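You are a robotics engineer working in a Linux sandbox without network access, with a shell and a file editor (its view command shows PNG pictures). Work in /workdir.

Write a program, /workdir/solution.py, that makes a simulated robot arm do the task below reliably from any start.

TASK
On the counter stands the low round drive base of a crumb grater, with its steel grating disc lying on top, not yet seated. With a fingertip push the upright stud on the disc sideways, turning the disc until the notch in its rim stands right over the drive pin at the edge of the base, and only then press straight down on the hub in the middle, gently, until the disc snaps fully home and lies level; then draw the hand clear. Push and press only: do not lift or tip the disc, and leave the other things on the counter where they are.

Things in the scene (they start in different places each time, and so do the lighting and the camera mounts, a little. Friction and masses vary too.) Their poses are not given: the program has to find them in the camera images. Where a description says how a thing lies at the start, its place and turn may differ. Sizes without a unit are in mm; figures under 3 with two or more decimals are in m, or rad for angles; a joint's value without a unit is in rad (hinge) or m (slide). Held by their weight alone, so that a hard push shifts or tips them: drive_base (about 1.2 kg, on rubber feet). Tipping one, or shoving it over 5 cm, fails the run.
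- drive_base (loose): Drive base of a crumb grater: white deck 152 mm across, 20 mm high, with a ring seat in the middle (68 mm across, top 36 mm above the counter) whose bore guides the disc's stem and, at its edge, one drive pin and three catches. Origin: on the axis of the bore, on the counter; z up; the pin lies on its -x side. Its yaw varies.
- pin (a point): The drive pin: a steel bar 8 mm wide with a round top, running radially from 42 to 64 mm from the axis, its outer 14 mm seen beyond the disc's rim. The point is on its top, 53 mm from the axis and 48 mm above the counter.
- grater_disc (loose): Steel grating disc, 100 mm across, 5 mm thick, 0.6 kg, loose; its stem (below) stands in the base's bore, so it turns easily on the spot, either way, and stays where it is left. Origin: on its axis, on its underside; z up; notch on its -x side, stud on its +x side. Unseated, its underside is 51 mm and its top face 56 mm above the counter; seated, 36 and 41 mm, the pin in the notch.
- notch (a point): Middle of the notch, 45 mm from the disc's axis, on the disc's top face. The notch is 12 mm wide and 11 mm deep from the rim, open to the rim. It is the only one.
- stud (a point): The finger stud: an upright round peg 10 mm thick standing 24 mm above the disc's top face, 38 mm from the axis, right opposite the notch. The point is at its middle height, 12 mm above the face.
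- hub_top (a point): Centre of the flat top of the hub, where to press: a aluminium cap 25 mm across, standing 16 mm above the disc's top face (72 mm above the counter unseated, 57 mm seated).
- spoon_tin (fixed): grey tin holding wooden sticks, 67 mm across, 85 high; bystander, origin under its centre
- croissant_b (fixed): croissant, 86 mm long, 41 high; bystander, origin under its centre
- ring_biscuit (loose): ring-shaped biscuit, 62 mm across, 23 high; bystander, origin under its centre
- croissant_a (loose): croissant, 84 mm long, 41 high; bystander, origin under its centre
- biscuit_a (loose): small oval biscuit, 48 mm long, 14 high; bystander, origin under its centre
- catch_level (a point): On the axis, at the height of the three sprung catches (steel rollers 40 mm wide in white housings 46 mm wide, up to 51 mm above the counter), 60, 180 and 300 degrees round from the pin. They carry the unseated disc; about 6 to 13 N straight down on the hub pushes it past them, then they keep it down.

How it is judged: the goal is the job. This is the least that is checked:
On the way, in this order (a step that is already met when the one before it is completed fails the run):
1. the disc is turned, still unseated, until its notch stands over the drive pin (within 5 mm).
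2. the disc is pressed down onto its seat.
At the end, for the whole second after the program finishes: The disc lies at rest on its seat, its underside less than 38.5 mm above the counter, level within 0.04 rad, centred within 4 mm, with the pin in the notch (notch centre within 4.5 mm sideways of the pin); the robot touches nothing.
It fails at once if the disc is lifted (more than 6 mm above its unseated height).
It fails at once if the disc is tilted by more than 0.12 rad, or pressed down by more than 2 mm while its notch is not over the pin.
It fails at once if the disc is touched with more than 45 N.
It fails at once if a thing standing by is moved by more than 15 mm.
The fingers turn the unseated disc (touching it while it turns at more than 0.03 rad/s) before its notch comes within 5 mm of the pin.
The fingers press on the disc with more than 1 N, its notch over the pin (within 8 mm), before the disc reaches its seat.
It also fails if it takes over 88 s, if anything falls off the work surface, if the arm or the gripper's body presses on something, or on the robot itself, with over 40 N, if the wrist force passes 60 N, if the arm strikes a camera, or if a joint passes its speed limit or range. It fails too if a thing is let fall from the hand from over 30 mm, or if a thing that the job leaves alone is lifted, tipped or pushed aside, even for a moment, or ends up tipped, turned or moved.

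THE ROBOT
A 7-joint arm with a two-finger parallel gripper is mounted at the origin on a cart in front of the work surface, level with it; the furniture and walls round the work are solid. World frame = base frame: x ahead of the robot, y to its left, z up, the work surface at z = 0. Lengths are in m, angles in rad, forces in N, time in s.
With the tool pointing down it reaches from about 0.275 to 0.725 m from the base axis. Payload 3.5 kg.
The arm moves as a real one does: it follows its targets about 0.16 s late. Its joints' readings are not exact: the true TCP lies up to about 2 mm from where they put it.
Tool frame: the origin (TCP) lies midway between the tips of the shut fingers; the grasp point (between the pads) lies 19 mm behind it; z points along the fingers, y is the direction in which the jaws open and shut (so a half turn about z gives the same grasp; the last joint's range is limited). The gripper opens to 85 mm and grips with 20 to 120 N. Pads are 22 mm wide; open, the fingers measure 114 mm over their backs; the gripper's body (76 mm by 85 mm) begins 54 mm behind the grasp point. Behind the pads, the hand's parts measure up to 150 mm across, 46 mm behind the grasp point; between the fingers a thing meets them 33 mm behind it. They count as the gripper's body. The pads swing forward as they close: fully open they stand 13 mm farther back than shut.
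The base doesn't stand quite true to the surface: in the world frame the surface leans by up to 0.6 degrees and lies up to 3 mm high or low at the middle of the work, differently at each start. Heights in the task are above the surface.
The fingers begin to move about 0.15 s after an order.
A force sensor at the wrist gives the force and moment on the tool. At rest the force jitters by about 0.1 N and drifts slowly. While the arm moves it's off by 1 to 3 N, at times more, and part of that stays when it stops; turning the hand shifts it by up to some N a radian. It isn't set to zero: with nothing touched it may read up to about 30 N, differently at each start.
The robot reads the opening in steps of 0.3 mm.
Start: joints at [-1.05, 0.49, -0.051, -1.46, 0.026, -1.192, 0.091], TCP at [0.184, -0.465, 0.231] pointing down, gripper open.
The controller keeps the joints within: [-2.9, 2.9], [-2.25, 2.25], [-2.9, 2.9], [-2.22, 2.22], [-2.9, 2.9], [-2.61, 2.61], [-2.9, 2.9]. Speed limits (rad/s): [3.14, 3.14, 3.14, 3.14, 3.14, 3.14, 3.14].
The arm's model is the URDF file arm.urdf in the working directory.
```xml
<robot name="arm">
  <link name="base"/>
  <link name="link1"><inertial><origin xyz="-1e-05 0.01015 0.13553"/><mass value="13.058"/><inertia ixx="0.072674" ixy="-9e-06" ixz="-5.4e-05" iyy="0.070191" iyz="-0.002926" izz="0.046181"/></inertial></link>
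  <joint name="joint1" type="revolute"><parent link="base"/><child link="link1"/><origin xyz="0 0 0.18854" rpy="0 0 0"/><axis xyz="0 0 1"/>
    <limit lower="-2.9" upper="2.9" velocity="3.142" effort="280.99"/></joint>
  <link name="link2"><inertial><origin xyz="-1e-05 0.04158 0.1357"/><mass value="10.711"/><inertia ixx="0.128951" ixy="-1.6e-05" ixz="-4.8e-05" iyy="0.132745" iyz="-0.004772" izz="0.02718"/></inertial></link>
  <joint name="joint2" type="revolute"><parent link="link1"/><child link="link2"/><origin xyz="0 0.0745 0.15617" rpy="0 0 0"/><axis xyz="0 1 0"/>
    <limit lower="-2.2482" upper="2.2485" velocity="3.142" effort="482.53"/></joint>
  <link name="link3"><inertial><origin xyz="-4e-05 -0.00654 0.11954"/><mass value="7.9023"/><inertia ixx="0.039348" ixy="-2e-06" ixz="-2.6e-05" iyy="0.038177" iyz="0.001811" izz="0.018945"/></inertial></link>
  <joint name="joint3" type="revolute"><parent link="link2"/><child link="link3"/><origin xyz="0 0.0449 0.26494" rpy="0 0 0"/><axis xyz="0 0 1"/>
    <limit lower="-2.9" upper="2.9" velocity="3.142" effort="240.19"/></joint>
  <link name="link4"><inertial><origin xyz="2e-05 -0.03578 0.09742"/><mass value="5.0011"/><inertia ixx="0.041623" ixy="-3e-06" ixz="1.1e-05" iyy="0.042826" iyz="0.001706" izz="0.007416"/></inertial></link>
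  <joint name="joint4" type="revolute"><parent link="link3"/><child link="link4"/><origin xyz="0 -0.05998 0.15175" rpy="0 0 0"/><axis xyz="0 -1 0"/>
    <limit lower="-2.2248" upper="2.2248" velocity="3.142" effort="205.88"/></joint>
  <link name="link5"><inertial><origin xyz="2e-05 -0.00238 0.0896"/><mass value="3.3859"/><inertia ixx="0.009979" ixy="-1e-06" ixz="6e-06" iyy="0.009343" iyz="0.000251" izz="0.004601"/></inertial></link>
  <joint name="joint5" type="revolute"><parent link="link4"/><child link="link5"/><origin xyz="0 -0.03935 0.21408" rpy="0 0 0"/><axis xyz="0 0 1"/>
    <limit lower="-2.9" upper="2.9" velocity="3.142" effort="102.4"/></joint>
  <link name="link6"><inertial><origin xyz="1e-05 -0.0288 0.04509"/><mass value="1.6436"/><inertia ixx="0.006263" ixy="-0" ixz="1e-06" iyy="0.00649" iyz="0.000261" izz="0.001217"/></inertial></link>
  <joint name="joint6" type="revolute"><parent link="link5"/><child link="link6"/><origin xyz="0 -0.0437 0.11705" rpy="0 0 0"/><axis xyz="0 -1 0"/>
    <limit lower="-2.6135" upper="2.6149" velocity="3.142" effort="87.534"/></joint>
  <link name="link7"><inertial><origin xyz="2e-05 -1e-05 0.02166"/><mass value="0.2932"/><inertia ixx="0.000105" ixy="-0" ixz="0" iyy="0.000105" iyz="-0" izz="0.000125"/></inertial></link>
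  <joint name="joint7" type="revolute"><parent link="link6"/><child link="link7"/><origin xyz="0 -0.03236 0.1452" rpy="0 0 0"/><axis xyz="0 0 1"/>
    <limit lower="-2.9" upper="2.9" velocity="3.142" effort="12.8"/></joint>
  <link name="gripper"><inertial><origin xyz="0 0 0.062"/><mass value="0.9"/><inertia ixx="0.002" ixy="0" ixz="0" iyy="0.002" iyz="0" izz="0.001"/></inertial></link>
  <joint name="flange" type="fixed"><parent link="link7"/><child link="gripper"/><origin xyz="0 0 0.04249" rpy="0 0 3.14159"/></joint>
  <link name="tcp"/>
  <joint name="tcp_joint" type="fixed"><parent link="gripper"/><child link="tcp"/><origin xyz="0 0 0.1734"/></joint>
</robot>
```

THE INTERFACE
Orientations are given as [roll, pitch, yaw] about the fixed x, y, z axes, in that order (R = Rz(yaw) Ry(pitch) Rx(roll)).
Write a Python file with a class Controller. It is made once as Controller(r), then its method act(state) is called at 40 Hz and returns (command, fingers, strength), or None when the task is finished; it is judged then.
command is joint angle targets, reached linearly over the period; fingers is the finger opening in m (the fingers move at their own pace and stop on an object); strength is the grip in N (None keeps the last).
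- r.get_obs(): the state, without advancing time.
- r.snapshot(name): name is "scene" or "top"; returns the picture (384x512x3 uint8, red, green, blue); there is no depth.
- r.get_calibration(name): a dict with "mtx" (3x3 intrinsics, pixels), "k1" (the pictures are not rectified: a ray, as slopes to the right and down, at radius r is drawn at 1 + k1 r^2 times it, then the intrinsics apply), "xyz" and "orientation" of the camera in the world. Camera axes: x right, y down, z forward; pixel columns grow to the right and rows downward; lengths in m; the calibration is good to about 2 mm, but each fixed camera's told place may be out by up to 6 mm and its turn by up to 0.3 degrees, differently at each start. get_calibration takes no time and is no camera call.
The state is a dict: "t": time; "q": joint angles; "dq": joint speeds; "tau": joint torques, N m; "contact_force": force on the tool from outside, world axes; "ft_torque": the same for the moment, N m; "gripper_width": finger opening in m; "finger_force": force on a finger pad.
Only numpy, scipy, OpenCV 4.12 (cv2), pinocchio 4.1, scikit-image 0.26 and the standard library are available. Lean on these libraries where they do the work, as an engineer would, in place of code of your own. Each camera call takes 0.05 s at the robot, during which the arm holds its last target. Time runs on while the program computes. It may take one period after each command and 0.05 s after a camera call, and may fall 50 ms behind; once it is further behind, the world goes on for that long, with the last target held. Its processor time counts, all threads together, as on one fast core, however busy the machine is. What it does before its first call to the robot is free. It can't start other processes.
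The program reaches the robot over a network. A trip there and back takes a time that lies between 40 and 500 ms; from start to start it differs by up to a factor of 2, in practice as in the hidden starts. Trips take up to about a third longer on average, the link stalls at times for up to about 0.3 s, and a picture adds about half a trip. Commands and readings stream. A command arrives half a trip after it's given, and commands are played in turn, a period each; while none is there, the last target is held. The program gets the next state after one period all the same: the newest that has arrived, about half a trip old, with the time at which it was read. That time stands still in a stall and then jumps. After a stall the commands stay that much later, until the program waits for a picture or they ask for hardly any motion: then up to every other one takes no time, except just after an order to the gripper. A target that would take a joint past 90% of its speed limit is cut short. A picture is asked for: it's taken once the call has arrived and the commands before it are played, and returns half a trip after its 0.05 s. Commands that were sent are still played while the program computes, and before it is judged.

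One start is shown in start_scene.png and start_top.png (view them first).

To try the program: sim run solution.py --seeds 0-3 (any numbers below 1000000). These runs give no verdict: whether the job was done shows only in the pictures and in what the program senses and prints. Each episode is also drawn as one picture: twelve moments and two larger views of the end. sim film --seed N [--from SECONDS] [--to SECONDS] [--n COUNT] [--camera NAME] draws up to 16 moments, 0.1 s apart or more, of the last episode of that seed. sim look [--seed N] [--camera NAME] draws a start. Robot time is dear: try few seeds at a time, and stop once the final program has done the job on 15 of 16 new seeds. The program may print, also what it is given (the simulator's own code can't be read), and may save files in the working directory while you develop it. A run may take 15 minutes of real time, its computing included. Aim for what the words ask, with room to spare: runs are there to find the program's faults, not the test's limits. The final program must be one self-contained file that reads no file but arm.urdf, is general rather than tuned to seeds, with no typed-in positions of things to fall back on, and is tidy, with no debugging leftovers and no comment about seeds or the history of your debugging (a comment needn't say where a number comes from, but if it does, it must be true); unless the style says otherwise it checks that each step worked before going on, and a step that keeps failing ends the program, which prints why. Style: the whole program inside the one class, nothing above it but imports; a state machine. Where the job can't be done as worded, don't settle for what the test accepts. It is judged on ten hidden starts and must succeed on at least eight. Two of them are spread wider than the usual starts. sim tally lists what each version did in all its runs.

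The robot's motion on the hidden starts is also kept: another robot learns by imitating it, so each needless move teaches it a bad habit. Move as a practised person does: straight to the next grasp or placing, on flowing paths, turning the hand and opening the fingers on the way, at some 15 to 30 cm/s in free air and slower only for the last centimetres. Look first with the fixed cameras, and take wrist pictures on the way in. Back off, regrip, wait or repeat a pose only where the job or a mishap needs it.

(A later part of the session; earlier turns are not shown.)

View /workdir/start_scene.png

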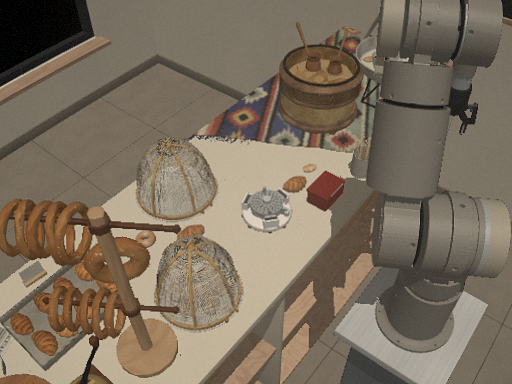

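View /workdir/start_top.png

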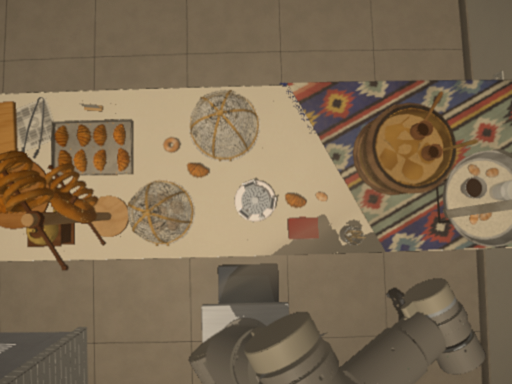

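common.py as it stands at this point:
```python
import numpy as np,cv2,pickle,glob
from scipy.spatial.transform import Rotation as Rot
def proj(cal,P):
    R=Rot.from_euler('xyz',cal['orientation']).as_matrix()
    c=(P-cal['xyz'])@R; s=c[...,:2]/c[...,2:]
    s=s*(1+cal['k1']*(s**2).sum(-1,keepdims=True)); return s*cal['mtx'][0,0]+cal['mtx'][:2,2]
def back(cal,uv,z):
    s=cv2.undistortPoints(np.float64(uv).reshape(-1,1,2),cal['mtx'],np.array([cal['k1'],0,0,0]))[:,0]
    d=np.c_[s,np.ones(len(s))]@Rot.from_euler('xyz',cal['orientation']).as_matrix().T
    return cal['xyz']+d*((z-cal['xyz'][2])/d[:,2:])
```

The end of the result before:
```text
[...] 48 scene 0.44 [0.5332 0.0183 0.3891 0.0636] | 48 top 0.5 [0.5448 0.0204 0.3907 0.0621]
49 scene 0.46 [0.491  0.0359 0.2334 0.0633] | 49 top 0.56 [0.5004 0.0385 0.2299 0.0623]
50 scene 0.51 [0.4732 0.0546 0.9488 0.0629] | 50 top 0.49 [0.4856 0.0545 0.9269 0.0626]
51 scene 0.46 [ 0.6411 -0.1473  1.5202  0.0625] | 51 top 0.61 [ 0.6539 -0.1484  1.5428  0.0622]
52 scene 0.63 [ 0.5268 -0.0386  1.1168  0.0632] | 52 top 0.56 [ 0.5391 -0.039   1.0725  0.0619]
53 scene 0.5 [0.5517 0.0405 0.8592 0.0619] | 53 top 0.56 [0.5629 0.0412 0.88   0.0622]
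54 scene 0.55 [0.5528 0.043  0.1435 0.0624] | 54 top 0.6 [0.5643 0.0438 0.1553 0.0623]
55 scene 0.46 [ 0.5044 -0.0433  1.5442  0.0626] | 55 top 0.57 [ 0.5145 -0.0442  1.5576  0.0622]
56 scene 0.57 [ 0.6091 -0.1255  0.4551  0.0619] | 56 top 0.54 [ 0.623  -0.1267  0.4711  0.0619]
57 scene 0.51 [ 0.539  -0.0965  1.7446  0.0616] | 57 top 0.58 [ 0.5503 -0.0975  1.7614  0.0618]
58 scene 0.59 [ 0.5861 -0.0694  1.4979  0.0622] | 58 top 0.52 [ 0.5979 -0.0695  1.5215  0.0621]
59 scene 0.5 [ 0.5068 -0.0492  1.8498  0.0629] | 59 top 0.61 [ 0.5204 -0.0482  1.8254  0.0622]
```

```bash
cd /workdir; cat > c2.py <<'E'
from common import *
from scipy.ndimage import map_coordinates
L=pickle.load(open('looks.pkl','rb'));res=pickle.load(open('c1.pkl','rb'))
r=np.arange(14,51)*.001;a=np.arange(256)*2*np.pi/256
S=0
for s in L:
    im,cal=L[s]['top'];p=res[s,'top'];g=np.log(im.astype('f4').mean(2)+10)
    P=np.stack([p[0]+r[:,None]*np.cos(a),p[1]+r[:,None]*np.sin(a),r[:,None]*a*0+.056],-1)
    uv=proj(cal,P);v=map_coordinates(g,[uv[...,1],uv[...,0]],order=3)
    S=S+abs(np.fft.rfft(v))**2
S=np.sqrt(S/60)
print('  ',' '.join('%2d'%k for k in range(6,42)))
for i in range(len(r)): print(round(r[i]*1000),' '.join('%2d'%(x*10) for x in S[i,6:42]))
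E
python3 c2.py
```

```text
    6  7  8  9 10 11 12 13 14 15 16 17 18 19 20 21 22 23 24 25 26 27 28 29 30 31 32 33 34 35 36 37 38 39 40 41
14 16 11  9  7  8  3  2  1  1  0  0  0  0  0  0  0  0  0  0  0  0  0  0  0  0  0  0  0  0  0  0  0  0  0  0  0
15 16 11 11  9 13  4  3  2  1  1  0  0  0  0  0  0  0  0  0  0  0  0  0  0  0  0  0  0  0  0  0  0  0  0  0  0
16 17 12 13 13 22  5  4  2  2  1  1  0  0  0  0  0  0  0  0  0  0  0  0  0  0  0  0  0  0  0  0  0  0  0  0  0
17 18 12 14 18 34  7  5  2  2  1  1  1  1  0  0  0  0  0  0  0  0  0  0  0  0  0  0  0  0  0  0  0  0  0  0  0
18 19 13 15 22 49  9  5  3  2  2  1  1  1  1  1  0  0  0  0  0  0  0  0  0  0  0  0  0  0  0  0  0  0  0  0  0
19 20 14 14 25 65 12  6  4  3  2  2  1  1  1  1  1  0  0  0  0  0  0  0  0  0  0  0  0  0  0  0  0  0  0  0  0
20 20 16 14 26 78 15  6  5  4  3  2  2  2  1  2  1  0  1  0  0  0  0  0  0  0  0  0  0  0  0  0  0  0  0  0  0
21 21 17 14 25 85 18  8  6  7  4  3  2  2  2  2  1  1  1  1  0  0  0  0  0  0  0  0  0  0  0  0  0  0  0  0  0
22 21 18 14 23 85 20 10  9 13  5  3  2  2  2  3  1  1  1  1  0  0  0  0  0  0  0  0  0  0  0  0  0  0  0  0  0
23 21 19 15 20 78 21 12 12 22  5  4  3  2  2  3  2  1  1  1  0  0  0  0  0  0  0  0  0  0  0  0  0  0  0  0  0
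24 21 20 16 18 65 20 14 17 34  6  4  3  3  2  3  2  1  1  1  0  0  0  0  0  0  0  0  0  0  0  0  0  0  0  0  0
25 21 20 15 17 50 17 14 20 48  8  5  4  3  3  3  2  2  1  1  0  0  0  1  0  0  0  0  0  0  0  0  0  0  0  0  0
26 20 20 15 16 35 15 13 23 62 10  5  4  3  3  3  2  2  1  1  1  1  0  1  0  0  0  0  0  0  0  0  0  0  0  0  0
27 19 20 15 15 23 13 11 24 73 14  6  5  4  3  3  2  2  1  1  1  1  1  1  0  0  0  0  0  0  0  0  0  0  0  0  0
28 19 21 15 14 15 12 10 23 80 17  7  6  7  4  3  3  2  1  1  1  1  1  1  0  0  0  1  1  0  0  0  0  0  0  0  0
29 19 22 16 15 13 12 10 20 80 20  9  9 13  4  4  3  3  2  2  1  1  1  2  1  0  0  1  1  0  0  0  0  0  0  0  0
30 21 24 18 16 14 13 11 17 73 22 12 12 21  5  4  3  3  2  2  1  1  1  2  1  1  0  0  1  0  0  0  0  0  0  0  0
31 23 26 19 17 16 15 12 14 62 21 14 15 31  5  4  4  3  2  2  2  1  1  2  1  1  0  0  0  0  0  0  0  0  0  0  0
32 25 27 21 19 17 16 13 12 47 20 15 19 44  7  5  4  3  3  3  2  2  1  1  1  1  1  1  0  0  0  0  0  0  0  0  0
33 26 27 21 20 18 17 14 12 32 18 15 21 56 10  5  4  4  3  3  2  2  1  1  1  1  1  1  0  0  0  0  1  0  0  0  0
34 26 27 22 22 19 17 15 13 21 16 13 21 65 14  6  5  5  3  3  3  2  1  2  1  1  1  1  1  1  1  0  1  0  0  0  0
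35 26 27 23 22 19 18 16 14 14 15 12 20 71 17  7  6  6  4  4  3  2  2  2  1  1  1  1  1  1  1  1  0  0  0  0  0
36 26 26 23 22 18 18 18 15 13 14 11 18 70 20  8  7  9  4  4  4  3  2  2  1  1  1  1  1  1  1  1  0  0  0  0  0
37 25 25 22 22 18 18 18 16 12 14 10 16 64 21 10  9 14  5  4  4  3  2  2  2  2  1  1  1  1  1  1  1  0  0  0  0
38 25 24 21 21 17 18 18 17 12 14 10 14 54 20 11 12 21  6  4  4  3  3  3  2  2  1  1  1  1  1  1  1  1  0  0  0
39 24 23 20 20 16 17 18 17 13 14 11 13 43 18 13 15 30  6  4  5  3  3  3  2  2  2  1  1  1  1  1  1  1  0  0  0
40 23 23 20 19 17 17 19 17 16 14 14 13 33 16 14 17 40  8  6  5  4  3  3  2  2  2  1  1  1  1  1  1  1  0  0  0
41 23 23 20 20 18 18 21 17 19 14 18 13 27 14 16 18 50  9  7  4  4  3  3  2  2  2  1  1  1  1  1  1  1  0  1  0
42 24 23 21 20 20 19 23 17 23 14 22 13 25 13 18 19 58 12  9  5  5  3  3  2  2  2  2  2  1  1  1  1  1  1  1  1
43 24 23 21 21 21 19 25 17 25 14 25 13 25 12 20 17 61 14 11  5  6  4  3  3  3  2  2  2  1  1  1  1  1  1  1  0
44 24 22 22 21 22 20 26 17 26 14 26 13 24 12 20 15 59 16 12  5  7  4  4  3  3  2  2  2  1  1  1  1  1  1  1  0
45 24 21 23 20 22 20 25 16 25 15 25 13 22 12 19 12 53 17 12  6  6  4  4  3  3  2  2  2  2  1  1  1  1  1  1  0
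46 25 20 23 19 22 19 24 16 22 15 23 13 19 11 17 10 44 16 12  6  6  4  4  3  3  2  2  2  2  1  1  1  1  1  1  1
47 26 20 25 20 21 19 23 15 19 16 20 13 16 11 14  9 33 14 10  6  5  4  4  3  3  2  2  2  2  1  1  1  1  1  1  1
48 27 20 27 23 21 19 24 14 17 16 17 14 14 10 12  9 23 12  8  6  5  4  3  3  3  3  2  2  2  1  1  1  1  1  1  1
49 29 21 29 30 21 20 26 14 16 16 16 15 14  9 11 10 15 10  7  6  5  5  3  4  4  3  2  2  2  2  1  1  1  1  1  1
50 32 24 33 40 22 23 29 14 16 16 16 16 17  9 12 12 11  9  7  6  6  6  4  5  5  3  3  3  2  2  2  2  2  1  1  1
```

```bash
cd /workdir; cat > c3.py <<'E'
from common import *
from scipy.ndimage import map_coordinates
from scipy.optimize import minimize
L=pickle.load(open('looks.pkl','rb'));res=pickle.load(open('c1.pkl','rb'))
r=np.arange(17,50)*.001;N=720;a=np.arange(N)*2*np.pi/N
def samp(s,c,X,Y,z):
    im,cal=L[s][c];g=np.log(im.astype('f4').mean(2)+10)
    uv=proj(cal,np.stack([X,Y,X*0+z],-1)).astype('f4');return cv2.remap(g,uv[...,0],uv[...,1],cv2.INTER_LANCZOS4)
def pol(s,c,rr=r,z=.056):
    p=res[s,c];v=samp(s,c,p[0]+rr[:,None]*np.cos(a),p[1]+rr[:,None]*np.sin(a),z);return v-v.mean(1,keepdims=True)
V={}
for k in res:
    F=np.fft.rfft(pol(*k));F[:,:7]=0;V[k]=F
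ref=V[3,'top']
for it in range(3):
    sh={k:np.fft.irfft((V[k]*ref.conj()).sum(0)).argmax() for k in V}
    ref=sum(V[k]*np.exp(1j*np.arange(N//2+1)*a[sh[k]]) for k in V)
st={s:np.roll(pol(s,'scene',np.array([.038]),.07)[0]+pol(s,'scene',np.array([.038]),.062)[0],-sh[s,'scene']) for s in L}
m=sum(st.values());m=cv2.GaussianBlur((m+np.roll(m,N//2))[None],(0,0),8)[0];i0=m.argmin();ang={}
for s in L:
    w=np.arange(-8,9);fl=st[s][(i0+w)%N].mean()>st[s][(i0+N//2+w)%N].mean()
    ang[s,'scene']=a[(sh[s,'scene']+i0+fl*N//2)%N];d=(a[sh[s,'top']]-a[sh[s,'scene']]+np.pi/2)%np.pi-np.pi/2;ang[s,'top']=ang[s,'scene']+d
print(np.degrees([ang[s,'top']-ang[s,'scene'] for s in L]).round(1))
pickle.dump(ang,open('c3.pkl','wb'))
for n,rr in((10,21),(14,28),(18,35),(22,43)):
    z=-ref[rr-17,n]*np.exp(1j*n*a[i0]);print(n,'phase deg',np.degrees(-np.angle(z)/n),'frac',-np.angle(z)/2/np.pi)
u=np.arange(-450,450)*.0002;X,Y=np.meshgrid(u,-u);O=[]
for c,mode in(('top','d'),('scene','d'),('top','b'),('scene','b')):
    A=0
    for s in L:
        p=res[s,c];t=ang[s,c] if mode=='d' else (p[2]-np.pi/3+np.pi/3)%(2*np.pi/3)-np.pi/3*0
        if mode=='b': t=(p[2]+np.pi/3)%(2*np.pi/3)-np.pi/3
        A=A+samp(s,c,p[0]+X*np.cos(t)-Y*np.sin(t),p[1]+X*np.sin(t)+Y*np.cos(t),.056 if mode=='d' else .05)
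    A=cv2.normalize(A,None,0,255,cv2.NORM_MINMAX).astype('u1');A[::50,::50]=255;A[1::50,::50]=0;O.append(A)
cv2.imwrite('z.png',np.vstack([np.hstack(O[:2]),np.hstack(O[2:])]))
E
python3 c3.py
```

View /workdir/z.png

```text
[ 0.5  0.   0.5 -0.5 -0.5  0.   0.  -0.5  0.5  0.   0.   0.   0.  -0.
  0.  -0.5 -0.5  0.   0.   0.  -1.   0.  -0.  -0.5  0.  -0.5 -0.5  0.
  0.   0.   0.   0.5  0.5  0.5  0.   0.5  0.   0.   0.  -0.5  0.   0.
  0.   0.5 -0.5 -0.5 -0.5  0.  -0.5  0.5  0.   0.   0.5 -0.5  0.5  0.
 -0.5  0.  -0.5  0. ]
10 phase deg -17.69849533771032 frac -0.49162487049195336
14 phase deg -0.9550242790989907 frac -0.03713983307607186
18 phase deg -3.8878115750881936 frac -0.19439057875440968
22 phase deg -7.8104218834594015 frac -0.47730355954474124
```

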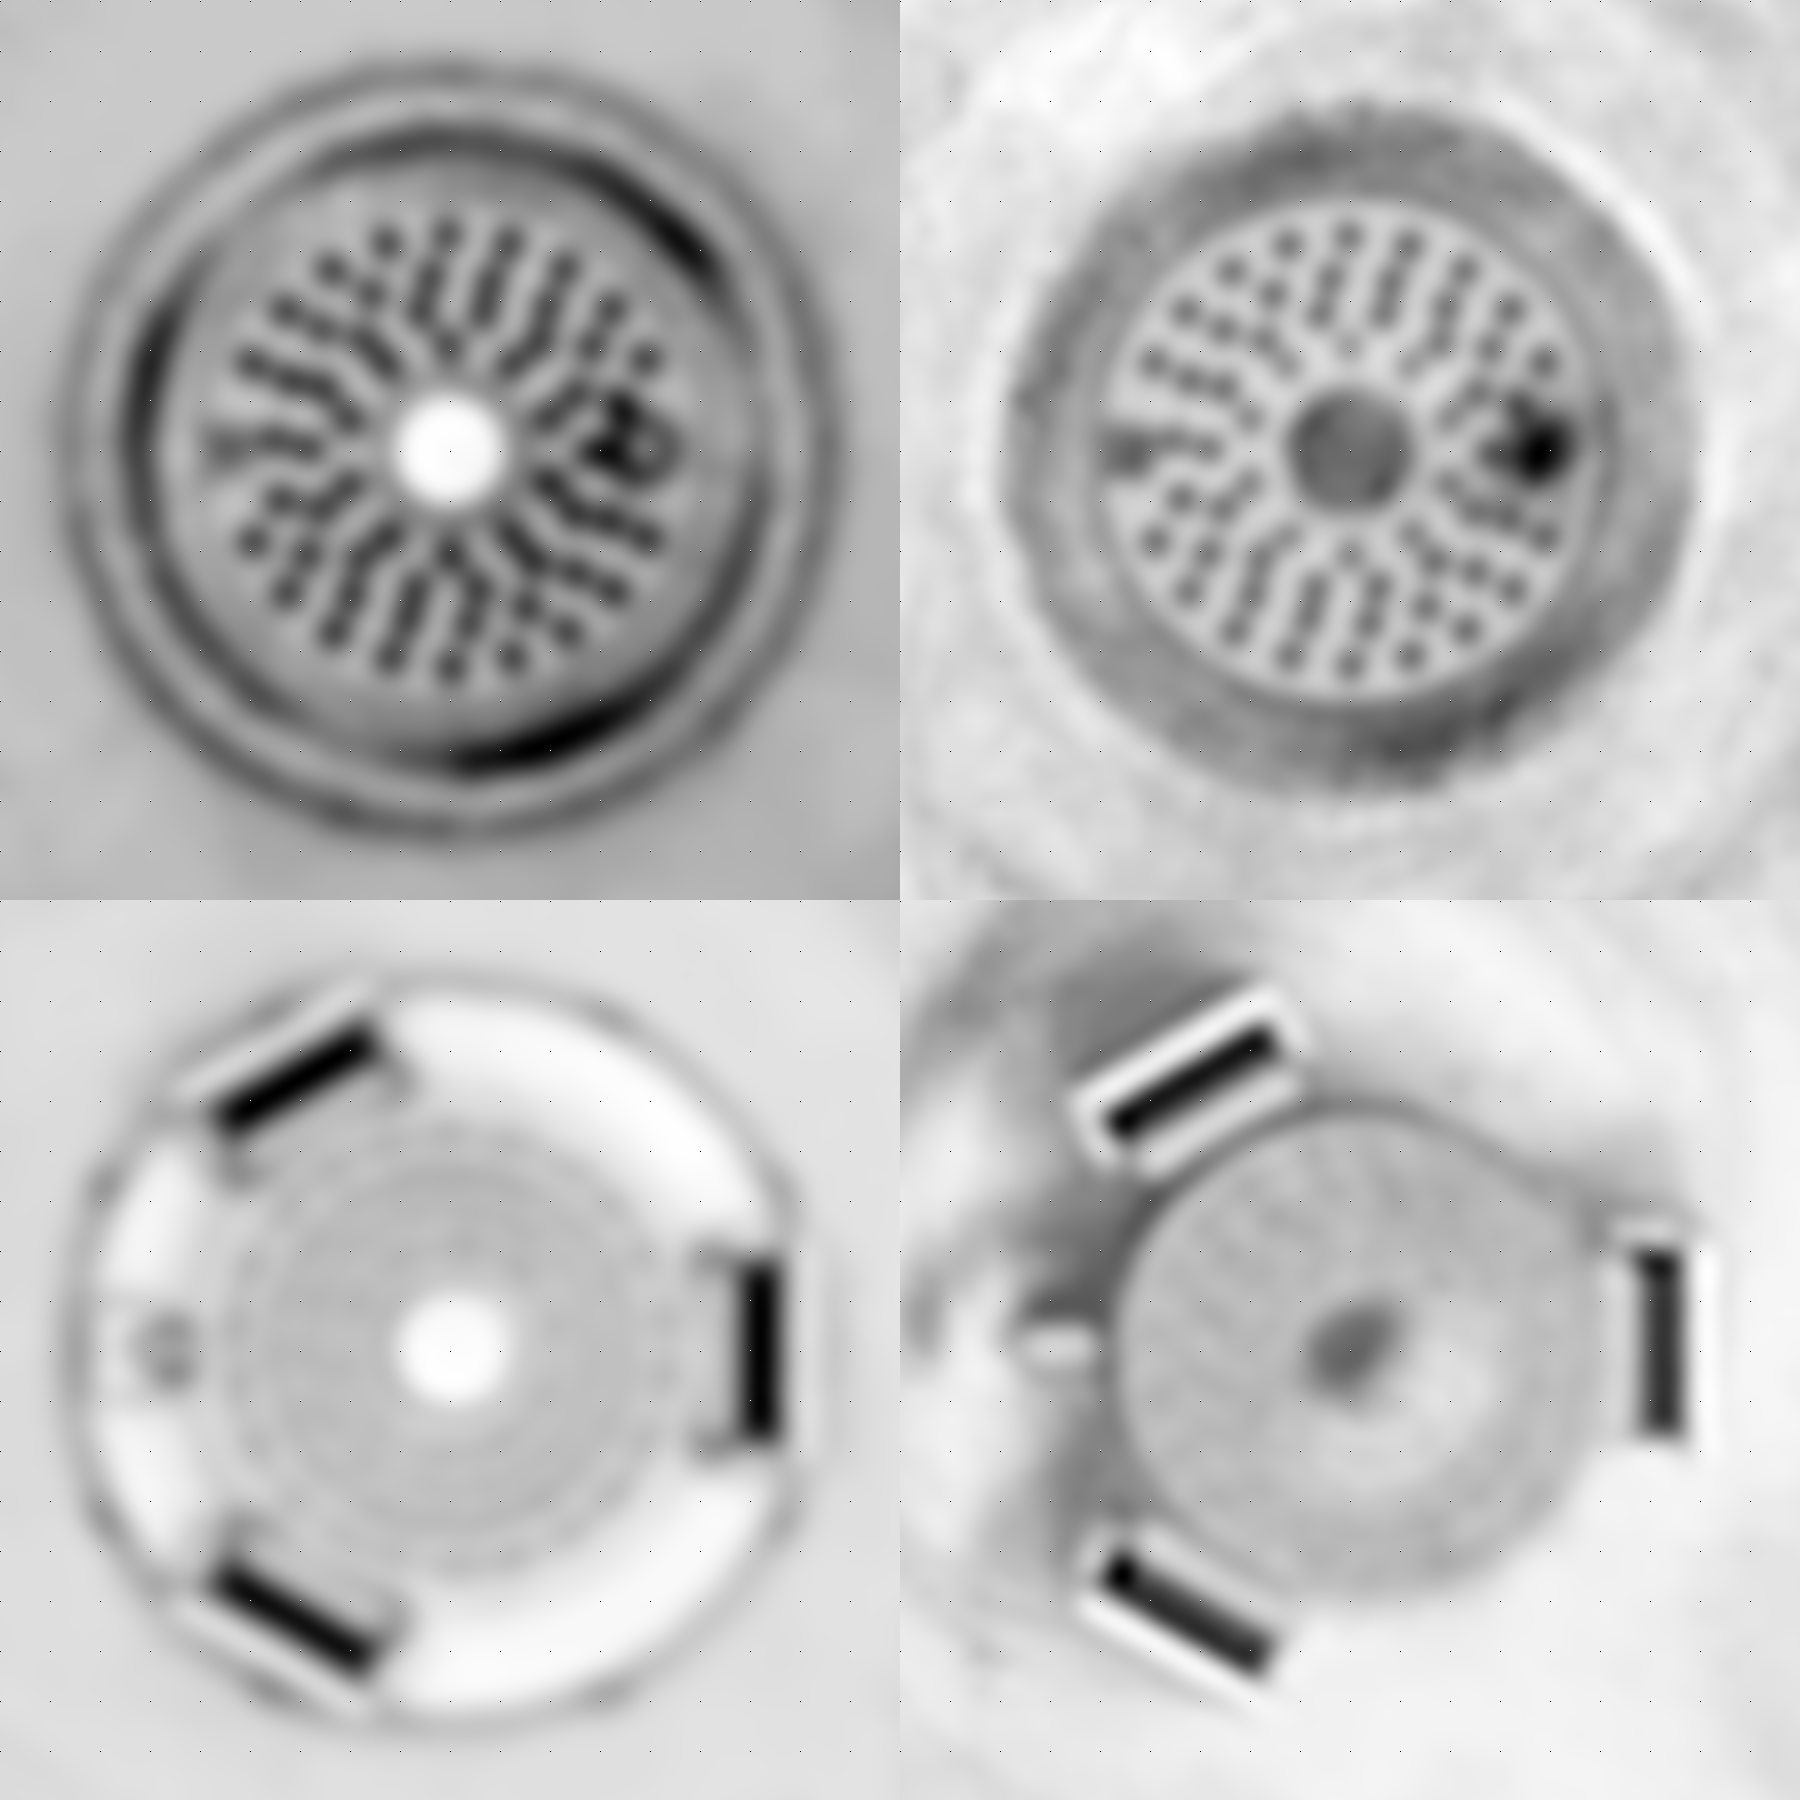

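```bash
cd /workdir; cat > core.py <<'E'
import cv2
import numpy as np
import pinocchio as pin
from scipy import ndimage, optimize
from scipy.spatial.transform import Rotation


class Controller:
    FACE_Z = 0.056
    SEATED_FACE_Z = 0.041
    HUB_RADIUS, HUB_HEIGHT = 0.0125, 0.016
    STUD_ORBIT, STUD_RADIUS, STUD_HEIGHT = 0.038, 0.005, 0.024
    NOTCH_ORBIT = 0.045
    HOLE_RINGS = ((10, 0.0212, 18.3), (14, 0.0285, -0.95), (18, 0.0357, -3.9), (22, 0.043, -7.8))
    SLOT_ORBIT, SLOT_Z, SLOT_HALF = 0.0623, 0.050, (0.004, 0.019)

    def __init__(self, r):
        self.r = r
        self.model = pin.buildModelFromUrdf("arm.urdf")
        self.data = self.model.createData()
        self.tcp = self.model.getFrameId("tcp")

    def _view(self, name):
        rgb = self.r.snapshot(name).astype(np.float32)
        view = dict(self.r.get_calibration(name))
        view["R"] = Rotation.from_euler("xyz", view["orientation"]).as_matrix()
        view["rgb"] = rgb
        view["log"] = np.log(cv2.cvtColor(rgb, cv2.COLOR_RGB2GRAY) + 10)
        detail = view["log"] - cv2.GaussianBlur(view["log"], (0, 0), 2)
        view["detail"] = detail
        view["even"] = detail / np.sqrt(cv2.GaussianBlur(detail ** 2, (0, 0), 2) + 0.03 ** 2)
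        return view

    @staticmethod
    def _project(view, points):
        cam = (points - view["xyz"]) @ view["R"]
        slope = cam[..., :2] / cam[..., 2:]
        slope = slope * (1 + view["k1"] * (slope ** 2).sum(-1, keepdims=True))
        return slope * np.diag(view["mtx"])[:2] + view["mtx"][:2, 2]

    def _sample(self, view, layer, points):
        uv = self._project(view, points).astype(np.float32)
        values = cv2.remap(view[layer], uv.reshape(len(uv), -1, 2), None, cv2.INTER_LANCZOS4)
        return values.reshape(uv.shape[:-1] + view[layer].shape[2:])

    @staticmethod
    def _place(pose, x, y, z):
        c, s = np.cos(pose[2]), np.sin(pose[2])
        return np.stack(np.broadcast_arrays(pose[0] + c * x - s * y, pose[1] + s * x + c * y, z), -1)

    @staticmethod
    def _climb(score, start, steps):
        n = len(start)
        found = optimize.minimize(lambda u: -score(start + u * steps), np.zeros(n), method="Nelder-Mead",
                                  options=dict(initial_simplex=np.eye(n + 1, n, -1), xatol=0.05, fatol=np.inf))
        return start + found.x * steps, -found.fun

    def _search_base(self, views):
        cell, half = 0.003, 26
        xs, ys = np.arange(0.18, 0.85, cell), np.arange(-0.55, 0.55, cell)
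        grid = self._place((0, 0, 0), xs[:, None], ys, self.SLOT_Z)
        plans = [self._sample(view, "detail", grid) for view in views]
        u = np.arange(-half, half + 1) * cell
        best = None
        for yaw in np.radians(np.arange(0, 120, 8)):
            mark = 0
            for k in range(3):
                p = self._place((0, 0, -yaw - k * 2 * np.pi / 3), u[:, None], u, 0)
                mark -= np.exp(-((p[..., 0] - self.SLOT_ORBIT) / self.SLOT_HALF[0]) ** 2) * (abs(p[..., 1]) < self.SLOT_HALF[1])
            mark = (mark - cv2.GaussianBlur(mark, (0, 0), 2)).astype(np.float32)
            maps = [cv2.matchTemplate(plan, mark, cv2.TM_CCOEFF_NORMED) for plan in plans]
            joint = np.minimum(*[cv2.dilate(m, np.ones((11, 11))) for m in maps])
            if best is None or joint.max() > best[0]:
                best = joint.max(), np.unravel_index(joint.argmax(), joint.shape), yaw, maps
        score, at, yaw, maps = best
        low = np.maximum(np.array(at) - 5, 0)
        poses = []
        for m in maps:
            i, j = low + ndimage.maximum_position(m[low[0]:at[0] + 6, low[1]:at[1] + 6]) + half
            poses.append(np.array([xs[i], ys[j], yaw]))
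        return poses, score

    def _fit_base(self, view, pose):
        a, b = self.SLOT_HALF
        side = np.array([-1, 1])[:, None] * self.EDGE
        along, across = np.linspace(-b + 0.003, b - 0.003, 16), np.linspace(-a / 2, a / 2, self.NE)
        half = np.concatenate([self._place((0, 0, 0), a + side, along, 0),
                               self._place((0, 0, 0), across, b + side, 0)], 1)
        outline = np.concatenate([half, -half], 1)
        thirds = np.arange(3) * 2 * np.pi / 3

        def contrast(p):
            points = self._place((p[0], p[1], p[2] + thirds), outline[..., :1] + self.SLOT_ORBIT, outline[..., 1:2], self.SLOT_Z)
            inside, outside = self._sample(view, "log", points)
            return np.mean(outside - inside)

        return self._climb(contrast, pose, np.array([0.001, 0.001, 0.03]))
    EDGE=.002;NE=4

    def _holes(self):
        holes = np.array([(radius, np.radians(phase) + 2 * np.pi * k / count, np.pi / count)
                          for count, radius, phase in self.HOLE_RINGS for k in range(count)])
        radius, angle, gap = holes[(holes[:, 0] < 0.04) | (abs(np.sin(holes[:, 1])) > 0.25)].T
        angle = angle + np.array([0, -1, 1])[:, None] * gap
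        return radius * np.cos(angle), radius * np.sin(angle)

    @staticmethod
    def _behind(view, points, foot, radius, top):
        ray = view["xyz"] - foot
        ray = ray[:2] / ray[2]
        off = points[..., :2] + ray * (foot[2] - points[..., 2:]) - foot[:2]
        rise = np.clip(-(off @ ray) / (ray @ ray), 0, top)
        return np.linalg.norm(off + rise[..., None] * ray, axis=-1) < radius

    def _fit_disc(self, view, centre, angles, z):
        x, y = self._holes()

        def contrast(p, keep):
            hole, left, right = self._sample(view, "even", self._place(p, x[:, keep], y[:, keep], z))
            return np.mean((left + right) / 2 - hole)

        pose = max((np.r_[centre, a] for a in angles), key=lambda p: contrast(p, slice(None)))
        points = self._place(pose, x, y, z)
        hidden = self._behind(view, points, self._place(pose, 0, 0, z), self.HUB_RADIUS + 0.002, self.HUB_HEIGHT)
        for end in (-1, 1):
            hidden |= self._behind(view, points, self._place(pose, end * self.STUD_ORBIT, 0, z), self.STUD_RADIUS + 0.002, self.STUD_HEIGHT)
        return self._climb(lambda p: contrast(p, ~hidden.any(0)), pose, np.array([0.001, 0.001, 0.02]))
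E
cat > t1.py <<'E'
from common import *
import core,time
L=pickle.load(open('looks.pkl','rb'));ang=pickle.load(open('c3.pkl','rb'))
class R:
    def snapshot(s,n):return L[s.s][n][0]
    def get_calibration(s,n):return L[s.s][n][1]
r=R();C=core.Controller(r);D={}
for s in L:
    r.s=s;t=time.process_time();V=[C._view(n) for n in('scene','top')];P,sc=C._search_base(V);t1=time.process_time()
    B=[C._fit_base(v,p) for v,p in zip(V,P)];Dd=[C._fit_disc(v,b[0][:2],np.radians(np.arange(0,180,2)),.056) for v,b in zip(V,B)]
    for d in Dd:d[0][2]+=np.round((ang[s,'top']-d[0][2])/np.pi)*np.pi
    D[s]=(V,P,B,Dd,sc)
if __name__=='__main__':
  print(t1-t,time.process_time()-t1)
  A=np.array([np.r_[sc,B[0][1],B[1][1],d[0][1],d[1][1],np.degrees(B[0][0][2]-B[1][0][2]),np.degrees(d[0][0][2]-d[1][0][2]),(d[0][0]-B[0][0])[:2]*1e3,(d[1][0]-B[1][0])[:2]*1e3] for V,P,B,d,sc in D.values()])
  np.set_printoptions(precision=2,suppress=True,linewidth=150)
  for f in(np.mean,np.std,np.min,np.max):print(f(A,0))
  for e in(.0012,.002,.003):
   for ne in(4,10):
    for b in (.018,.019,.020):
      C.EDGE=e;C.NE=ne;C.SLOT_HALF=(.004,b)
      x=np.degrees([C._fit_base(V[0],B[0][0])[0][2]-C._fit_base(V[1],B[1][0])[0][2] for V,P,B,d,sc in D.values()]);print(e,ne,b,x.mean().round(2),x.std().round(2),abs(x).max().round(2))
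  w=lambda a,p:(a+p/2)%p-p/2
  y=np.array([w(np.degrees(B[1][0][2]),120) for V,P,B,d,sc in D.values()]);print(np.sort(y).round())
  print(np.sort(w(np.degrees([d[1][0][2] for V,P,B,d,sc in D.values()])-y,360)).round())
E
python3 t1.py
```

```text
0.06418340000000011 0.025163459999999915
[ 0.49  0.61  0.36  2.17  2.09  0.02 -0.04  0.23 -0.15 -0.2  -0.06]
[0.05 0.11 0.05 0.22 0.2  0.41 0.2  0.4  0.54 0.42 0.56]
[ 0.38  0.38  0.27  1.52  1.49 -0.79 -0.61 -0.84 -1.48 -1.29 -1.44]
[0.62 0.83 0.45 2.54 2.42 1.35 0.39 0.87 0.81 0.96 1.2 ]
0.0012 4 0.018 0.04 0.51 1.54
0.0012 4 0.019 0.06 0.43 1.27
0.0012 4 0.02 0.02 0.41 0.97
0.0012 10 0.018 0.04 0.51 1.41
0.0012 10 0.019 0.06 0.46 1.26
0.0012 10 0.02 0.03 0.5 1.19
0.002 4 0.018 0.02 0.47 1.32
0.002 4 0.019 0.04 0.41 1.42
0.002 4 0.02 -0.03 0.38 1.15
0.002 10 0.018 0.02 0.48 1.25
0.002 10 0.019 0.0 0.39 1.02
0.002 10 0.02 0.04 0.5 1.4
0.003 4 0.018 -0.02 0.46 1.33
0.003 4 0.019 -0.0 0.38 1.01
0.003 4 0.02 0.02 0.39 1.14
0.003 10 0.018 -0.01 0.46 1.44
0.003 10 0.019 -0.0 0.41 1.39
0.003 10 0.02 0.03 0.45 1.37
[-57. -56. -54. -54. -52. -51. -51. -48. -48. -47. -47. -45. -45. -40. -37. -34. -32. -31. -31. -29. -28. -27. -25. -22. -21. -20. -19. -18. -16.
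 -15. -15. -15. -11.  -3.   0.   2.   9.  10.  10.  14.  14.  15.  17.  17.  22.  22.  23.  24.  26.  31.  33.  35.  38.  38.  41.  49.  51.  52.
  54.  54.]
[-172. -169. -168. -164. -158. -153. -151. -147. -130. -124. -117. -114. -113. -113. -100.  -97.  -97.  -87.  -82.  -81.  -77.  -77.  -71.  -64.
  -62.  -59.  -51.  -49.  -42.  -37.   35.   39.   48.   50.   53.   59.   66.   67.   67.   72.   72.   74.   80.   83.   85.   85.   92.   98.
  101.  111.  130.  132.  133.  134.  138.  142.  143.  144.  153.  179.]
```

```bash
cd /workdir; cat > t2.py <<'E'
from t1 import *
np.set_printoptions(precision=2,suppress=True,linewidth=170)
w=lambda a,p:(a+p/2)%p-p/2
# phase
t=np.linspace(-.012,.012,49)
for ci in(0,1):
  rows=[];rs=[]
  for s,(V,P,B,d,sc) in D.items():
    v=V[ci];p=d[ci][0];az=np.arctan2(*(v['xyz'][:2]-p[:2])[::-1])
    pr=C._sample(v,'rgb',C._place(p,-np.array([[.044],[.046]])*np.cos(t/.045),t,.055)).mean((0,2))
    pr=pr-np.interp(t,[-.011,.011],[pr[:5].mean(),pr[-5:].mean()])
    if abs(pr[20:29].mean())>20: rows.append(((pr**2*t).sum()/(pr**2).sum()*1e3,1,np.sin(p[2]-az)*np.sign(pr[24])))
    c=C._place(p,.038,0,0);pr=C._sample(v,'log',C._place((c[0],c[1],az),.003,t,np.linspace(.06,.075,8)[:,None])).mean(0)
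    pr=np.minimum(pr-np.interp(t,[-.011,.011],[pr[:5].mean(),pr[-5:].mean()]),0);rs.append(((pr**2*t).sum()/((pr**2).sum()+1e-9)*1e3,np.cos(p[2]-az),np.sin(p[2]-az),1))
  for n,A in(('notch y',np.array(rows)),('stud y',np.array(rs))):
    x,res=np.linalg.lstsq(A[:,1:],A[:,0],rcond=None)[:2];print(ci,n,len(A),x,np.sqrt(res/len(A)))
def ridge(v,pts):
    l,m,r=C._sample(v,'log',pts);return l-m,r-m
F=[];PN=[]
for s,(V,P,B,d,sc) in D.items():
    row=[]
    for fl in(0,np.pi):
        e=[]
        v=V[0];p=d[0][0]+[0,0,fl];az=np.arctan2(*(v['xyz'][:2]-p[:2])[::-1]);c=C._place(p,.038,0,0)
        y=np.array([-.009,0,.009])[:,None,None]+np.array([-.002,0,.002])[:,None]
        l,r_=ridge(v,C._place((c[0],c[1],az),.004,y,np.linspace(.059,.077,8)))
        e.append(np.minimum(l.mean(),r_.mean()))
        for v,dd in zip(V,d):
            p=dd[0]+[0,0,fl];a=np.pi+np.array([-.25,0,.25])[:,None];rr=np.array([.043,.045,.047])
            l,r_=ridge(v,C._place(p,rr*np.cos(a),rr*np.sin(a),.056));e.append(abs((l+r_).mean()/2))
        v=V[0];p=d[0][0]+[0,0,fl]
        e.append(-C._sample(v,'detail',C._place((c[0],c[1],az),.004,y[1],np.linspace(.059,.077,8))).mean())
        a=np.arange(12)*np.pi/6;e.append(-C._sample(V[1],'detail',C._place(d[1][0]+[0,0,fl],.038+.005*np.cos(a),.005*np.sin(a),.06)).mean())
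        row.append(e)
    F.append(np.subtract(*row))
    row=[]
    for k in range(3):
        e=[]
        for v,b in zip(V,B):
            p=b[0].copy();p[2]=w(p[2],2*np.pi/3)+k*2*np.pi/3
            for rr,z,wd in((np.linspace(.054,.063,5),.046,.011),(np.linspace(.064,.073,5),.03,.015)):
              a=np.pi+np.linspace(-wd,wd,13)[:,None]/rr
              g=C._sample(v,'log',C._place(p,rr*np.cos(a),rr*np.sin(a),z))
              gr=np.diff(g,axis=0).mean(1);e.append(np.abs(gr).sum()-abs(gr.sum()))
        row.append(e)
    PN.append(row)
F=np.array(F);print('flip',F.mean(0),F.std(0),F.min(0));print(np.sort(F[:,0])[:8],np.sort(F[:,3])[:8],np.sort(F[:,3]+F[:,4])[:8])
PN=np.array(PN);print(PN.mean(0),PN.min(0),PN.max(0),sep='\n')
for wt in([1,0,0,0],[1,0,1,0],[1,0,2,0],[1,1,2,0]):
    x=PN@wt;m=x[:,0]-x[:,1:].max(1);print(wt,np.sort(m)[:8],np.argsort(m)[:8],m.mean())
E
python3 t2.py
```

```text
0 notch y 47 [-0.06 -1.39] [1.12]
0 stud y 60 [ 0.13 -0.34  0.39] [1.15]
1 notch y 36 [-0.3  -0.41] [1.19]
1 stud y 60 [-0.42 -0.82 -0.41] [2.89]
flip [0.45 0.09 0.05 0.29 0.05] [0.25 0.29 0.17 0.14 0.05] [-0.59 -0.52 -0.4  -0.3  -0.08]
[-0.59 -0.14 -0.11 -0.07  0.07  0.11  0.18  0.19] [-0.3   0.01  0.04  0.11  0.11  0.12  0.12  0.16] [-0.35  0.09  0.09  0.1   0.1   0.13  0.13  0.15]
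[[0.69 1.01 0.32 0.31]
 [0.17 0.34 0.02 0.05]
 [0.22 0.05 0.02 0.06]]
[[0.04 0.17 0.   0.01]
 [0.   0.   0.   0.01]
 [0.   0.   0.   0.  ]]
[[1.66 1.96 0.73 0.68]
 [1.83 1.67 0.16 0.17]
 [0.92 0.15 0.15 0.15]]
[1, 0, 0, 0] [-1.24 -0.88 -0.6  -0.52 -0.4  -0.38 -0.35 -0.34] [36 14 56 44 48 45 16 35] 0.3652457275738319
[1, 0, 1, 0] [-0.95 -0.35 -0.35 -0.28 -0.27 -0.04  0.    0.07] [36 44 56 14 48 45 16 34] 0.6724836455153612
[1, 0, 2, 0] [-0.65 -0.18 -0.14 -0.1   0.21  0.21  0.23  0.29] [36 44 48 56 50 30 23 45] 0.9760458832218623
[1, 1, 2, 0] [-0.74 -0.63 -0.21 -0.06  0.05  0.1   0.14  0.3 ] [34 36 25 56 30 44 48  9] 1.7005242875311524
```

```bash
cd /workdir; cat >> t2.py <<'E'
hard=list(np.argsort(F[:,0])[:6])+[36,44,48,56,14,34];print(hard,F[hard[:6]])
def tile(v,b,d,h,f):
    u=C._project(v,np.r_[b[:2],.04]).round().astype(int)-h
    im=cv2.resize(v['rgb'][u[1]:u[1]+2*h,u[0]:u[0]+2*h,::-1],None,fx=f,fy=f,interpolation=cv2.INTER_LANCZOS4).clip(0,255).astype('u1')
    for P,c in((C._place(d,.038,0,.08),(0,0,255)),):
        cv2.circle(im,tuple(((C._project(v,P)-u+.5)*f).astype(int).tolist()),2,c,-1)
    return im
T=[[tile(D[s][0][c],D[s][2][c][0],D[s][3][c][0],*((30,5),(25,6))[c]) for s in hard] for c in(0,1)]
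cv2.imwrite('z.png',np.vstack([np.hstack(T[c][i:i+6]) for i in(0,6) for c in(0,1)]))
order=sorted(D,key=lambda s:w(D[s][2][0][0][2],2*np.pi/3));O=[]
for s in order:
    o=[]
    for c in(0,1):
        p=D[s][2][c][0].copy();p[2]=w(p[2],2*np.pi/3)
        o.append(C._sample(D[s][0][c],'rgb',C._place(p,-np.linspace(.04,.1,120)[:,None],np.linspace(.03,-.03,120),.044))[...,::-1])
    O.append(np.vstack(o))
cv2.imwrite('z2.png',np.vstack([np.hstack(O[i:i+15]) for i in range(0,60,15)]).clip(0,255).astype('u1'))
E
python3 t2.py | tail -7
```

View /workdir/z.png

View /workdir/z2.png

```text
[1, 1, 2, 0] [-0.74 -0.63 -0.21 -0.06  0.05  0.1   0.14  0.3 ] [34 36 25 56 30 44 48  9] 1.7005242875311524
[np.int64(20), np.int64(2), np.int64(23), np.int64(52), np.int64(11), np.int64(50), 36, 44, 48, 56, 14, 34] [[-0.59  0.6  -0.05 -0.3  -0.05]
 [-0.14  0.42  0.39  0.12  0.01]
 [-0.11  0.24  0.17  0.01  0.08]
 [-0.07  0.38 -0.05  0.04  0.05]
 [ 0.07  0.22  0.23  0.2   0.07]
 [ 0.11  0.3  -0.4   0.11  0.02]]
```

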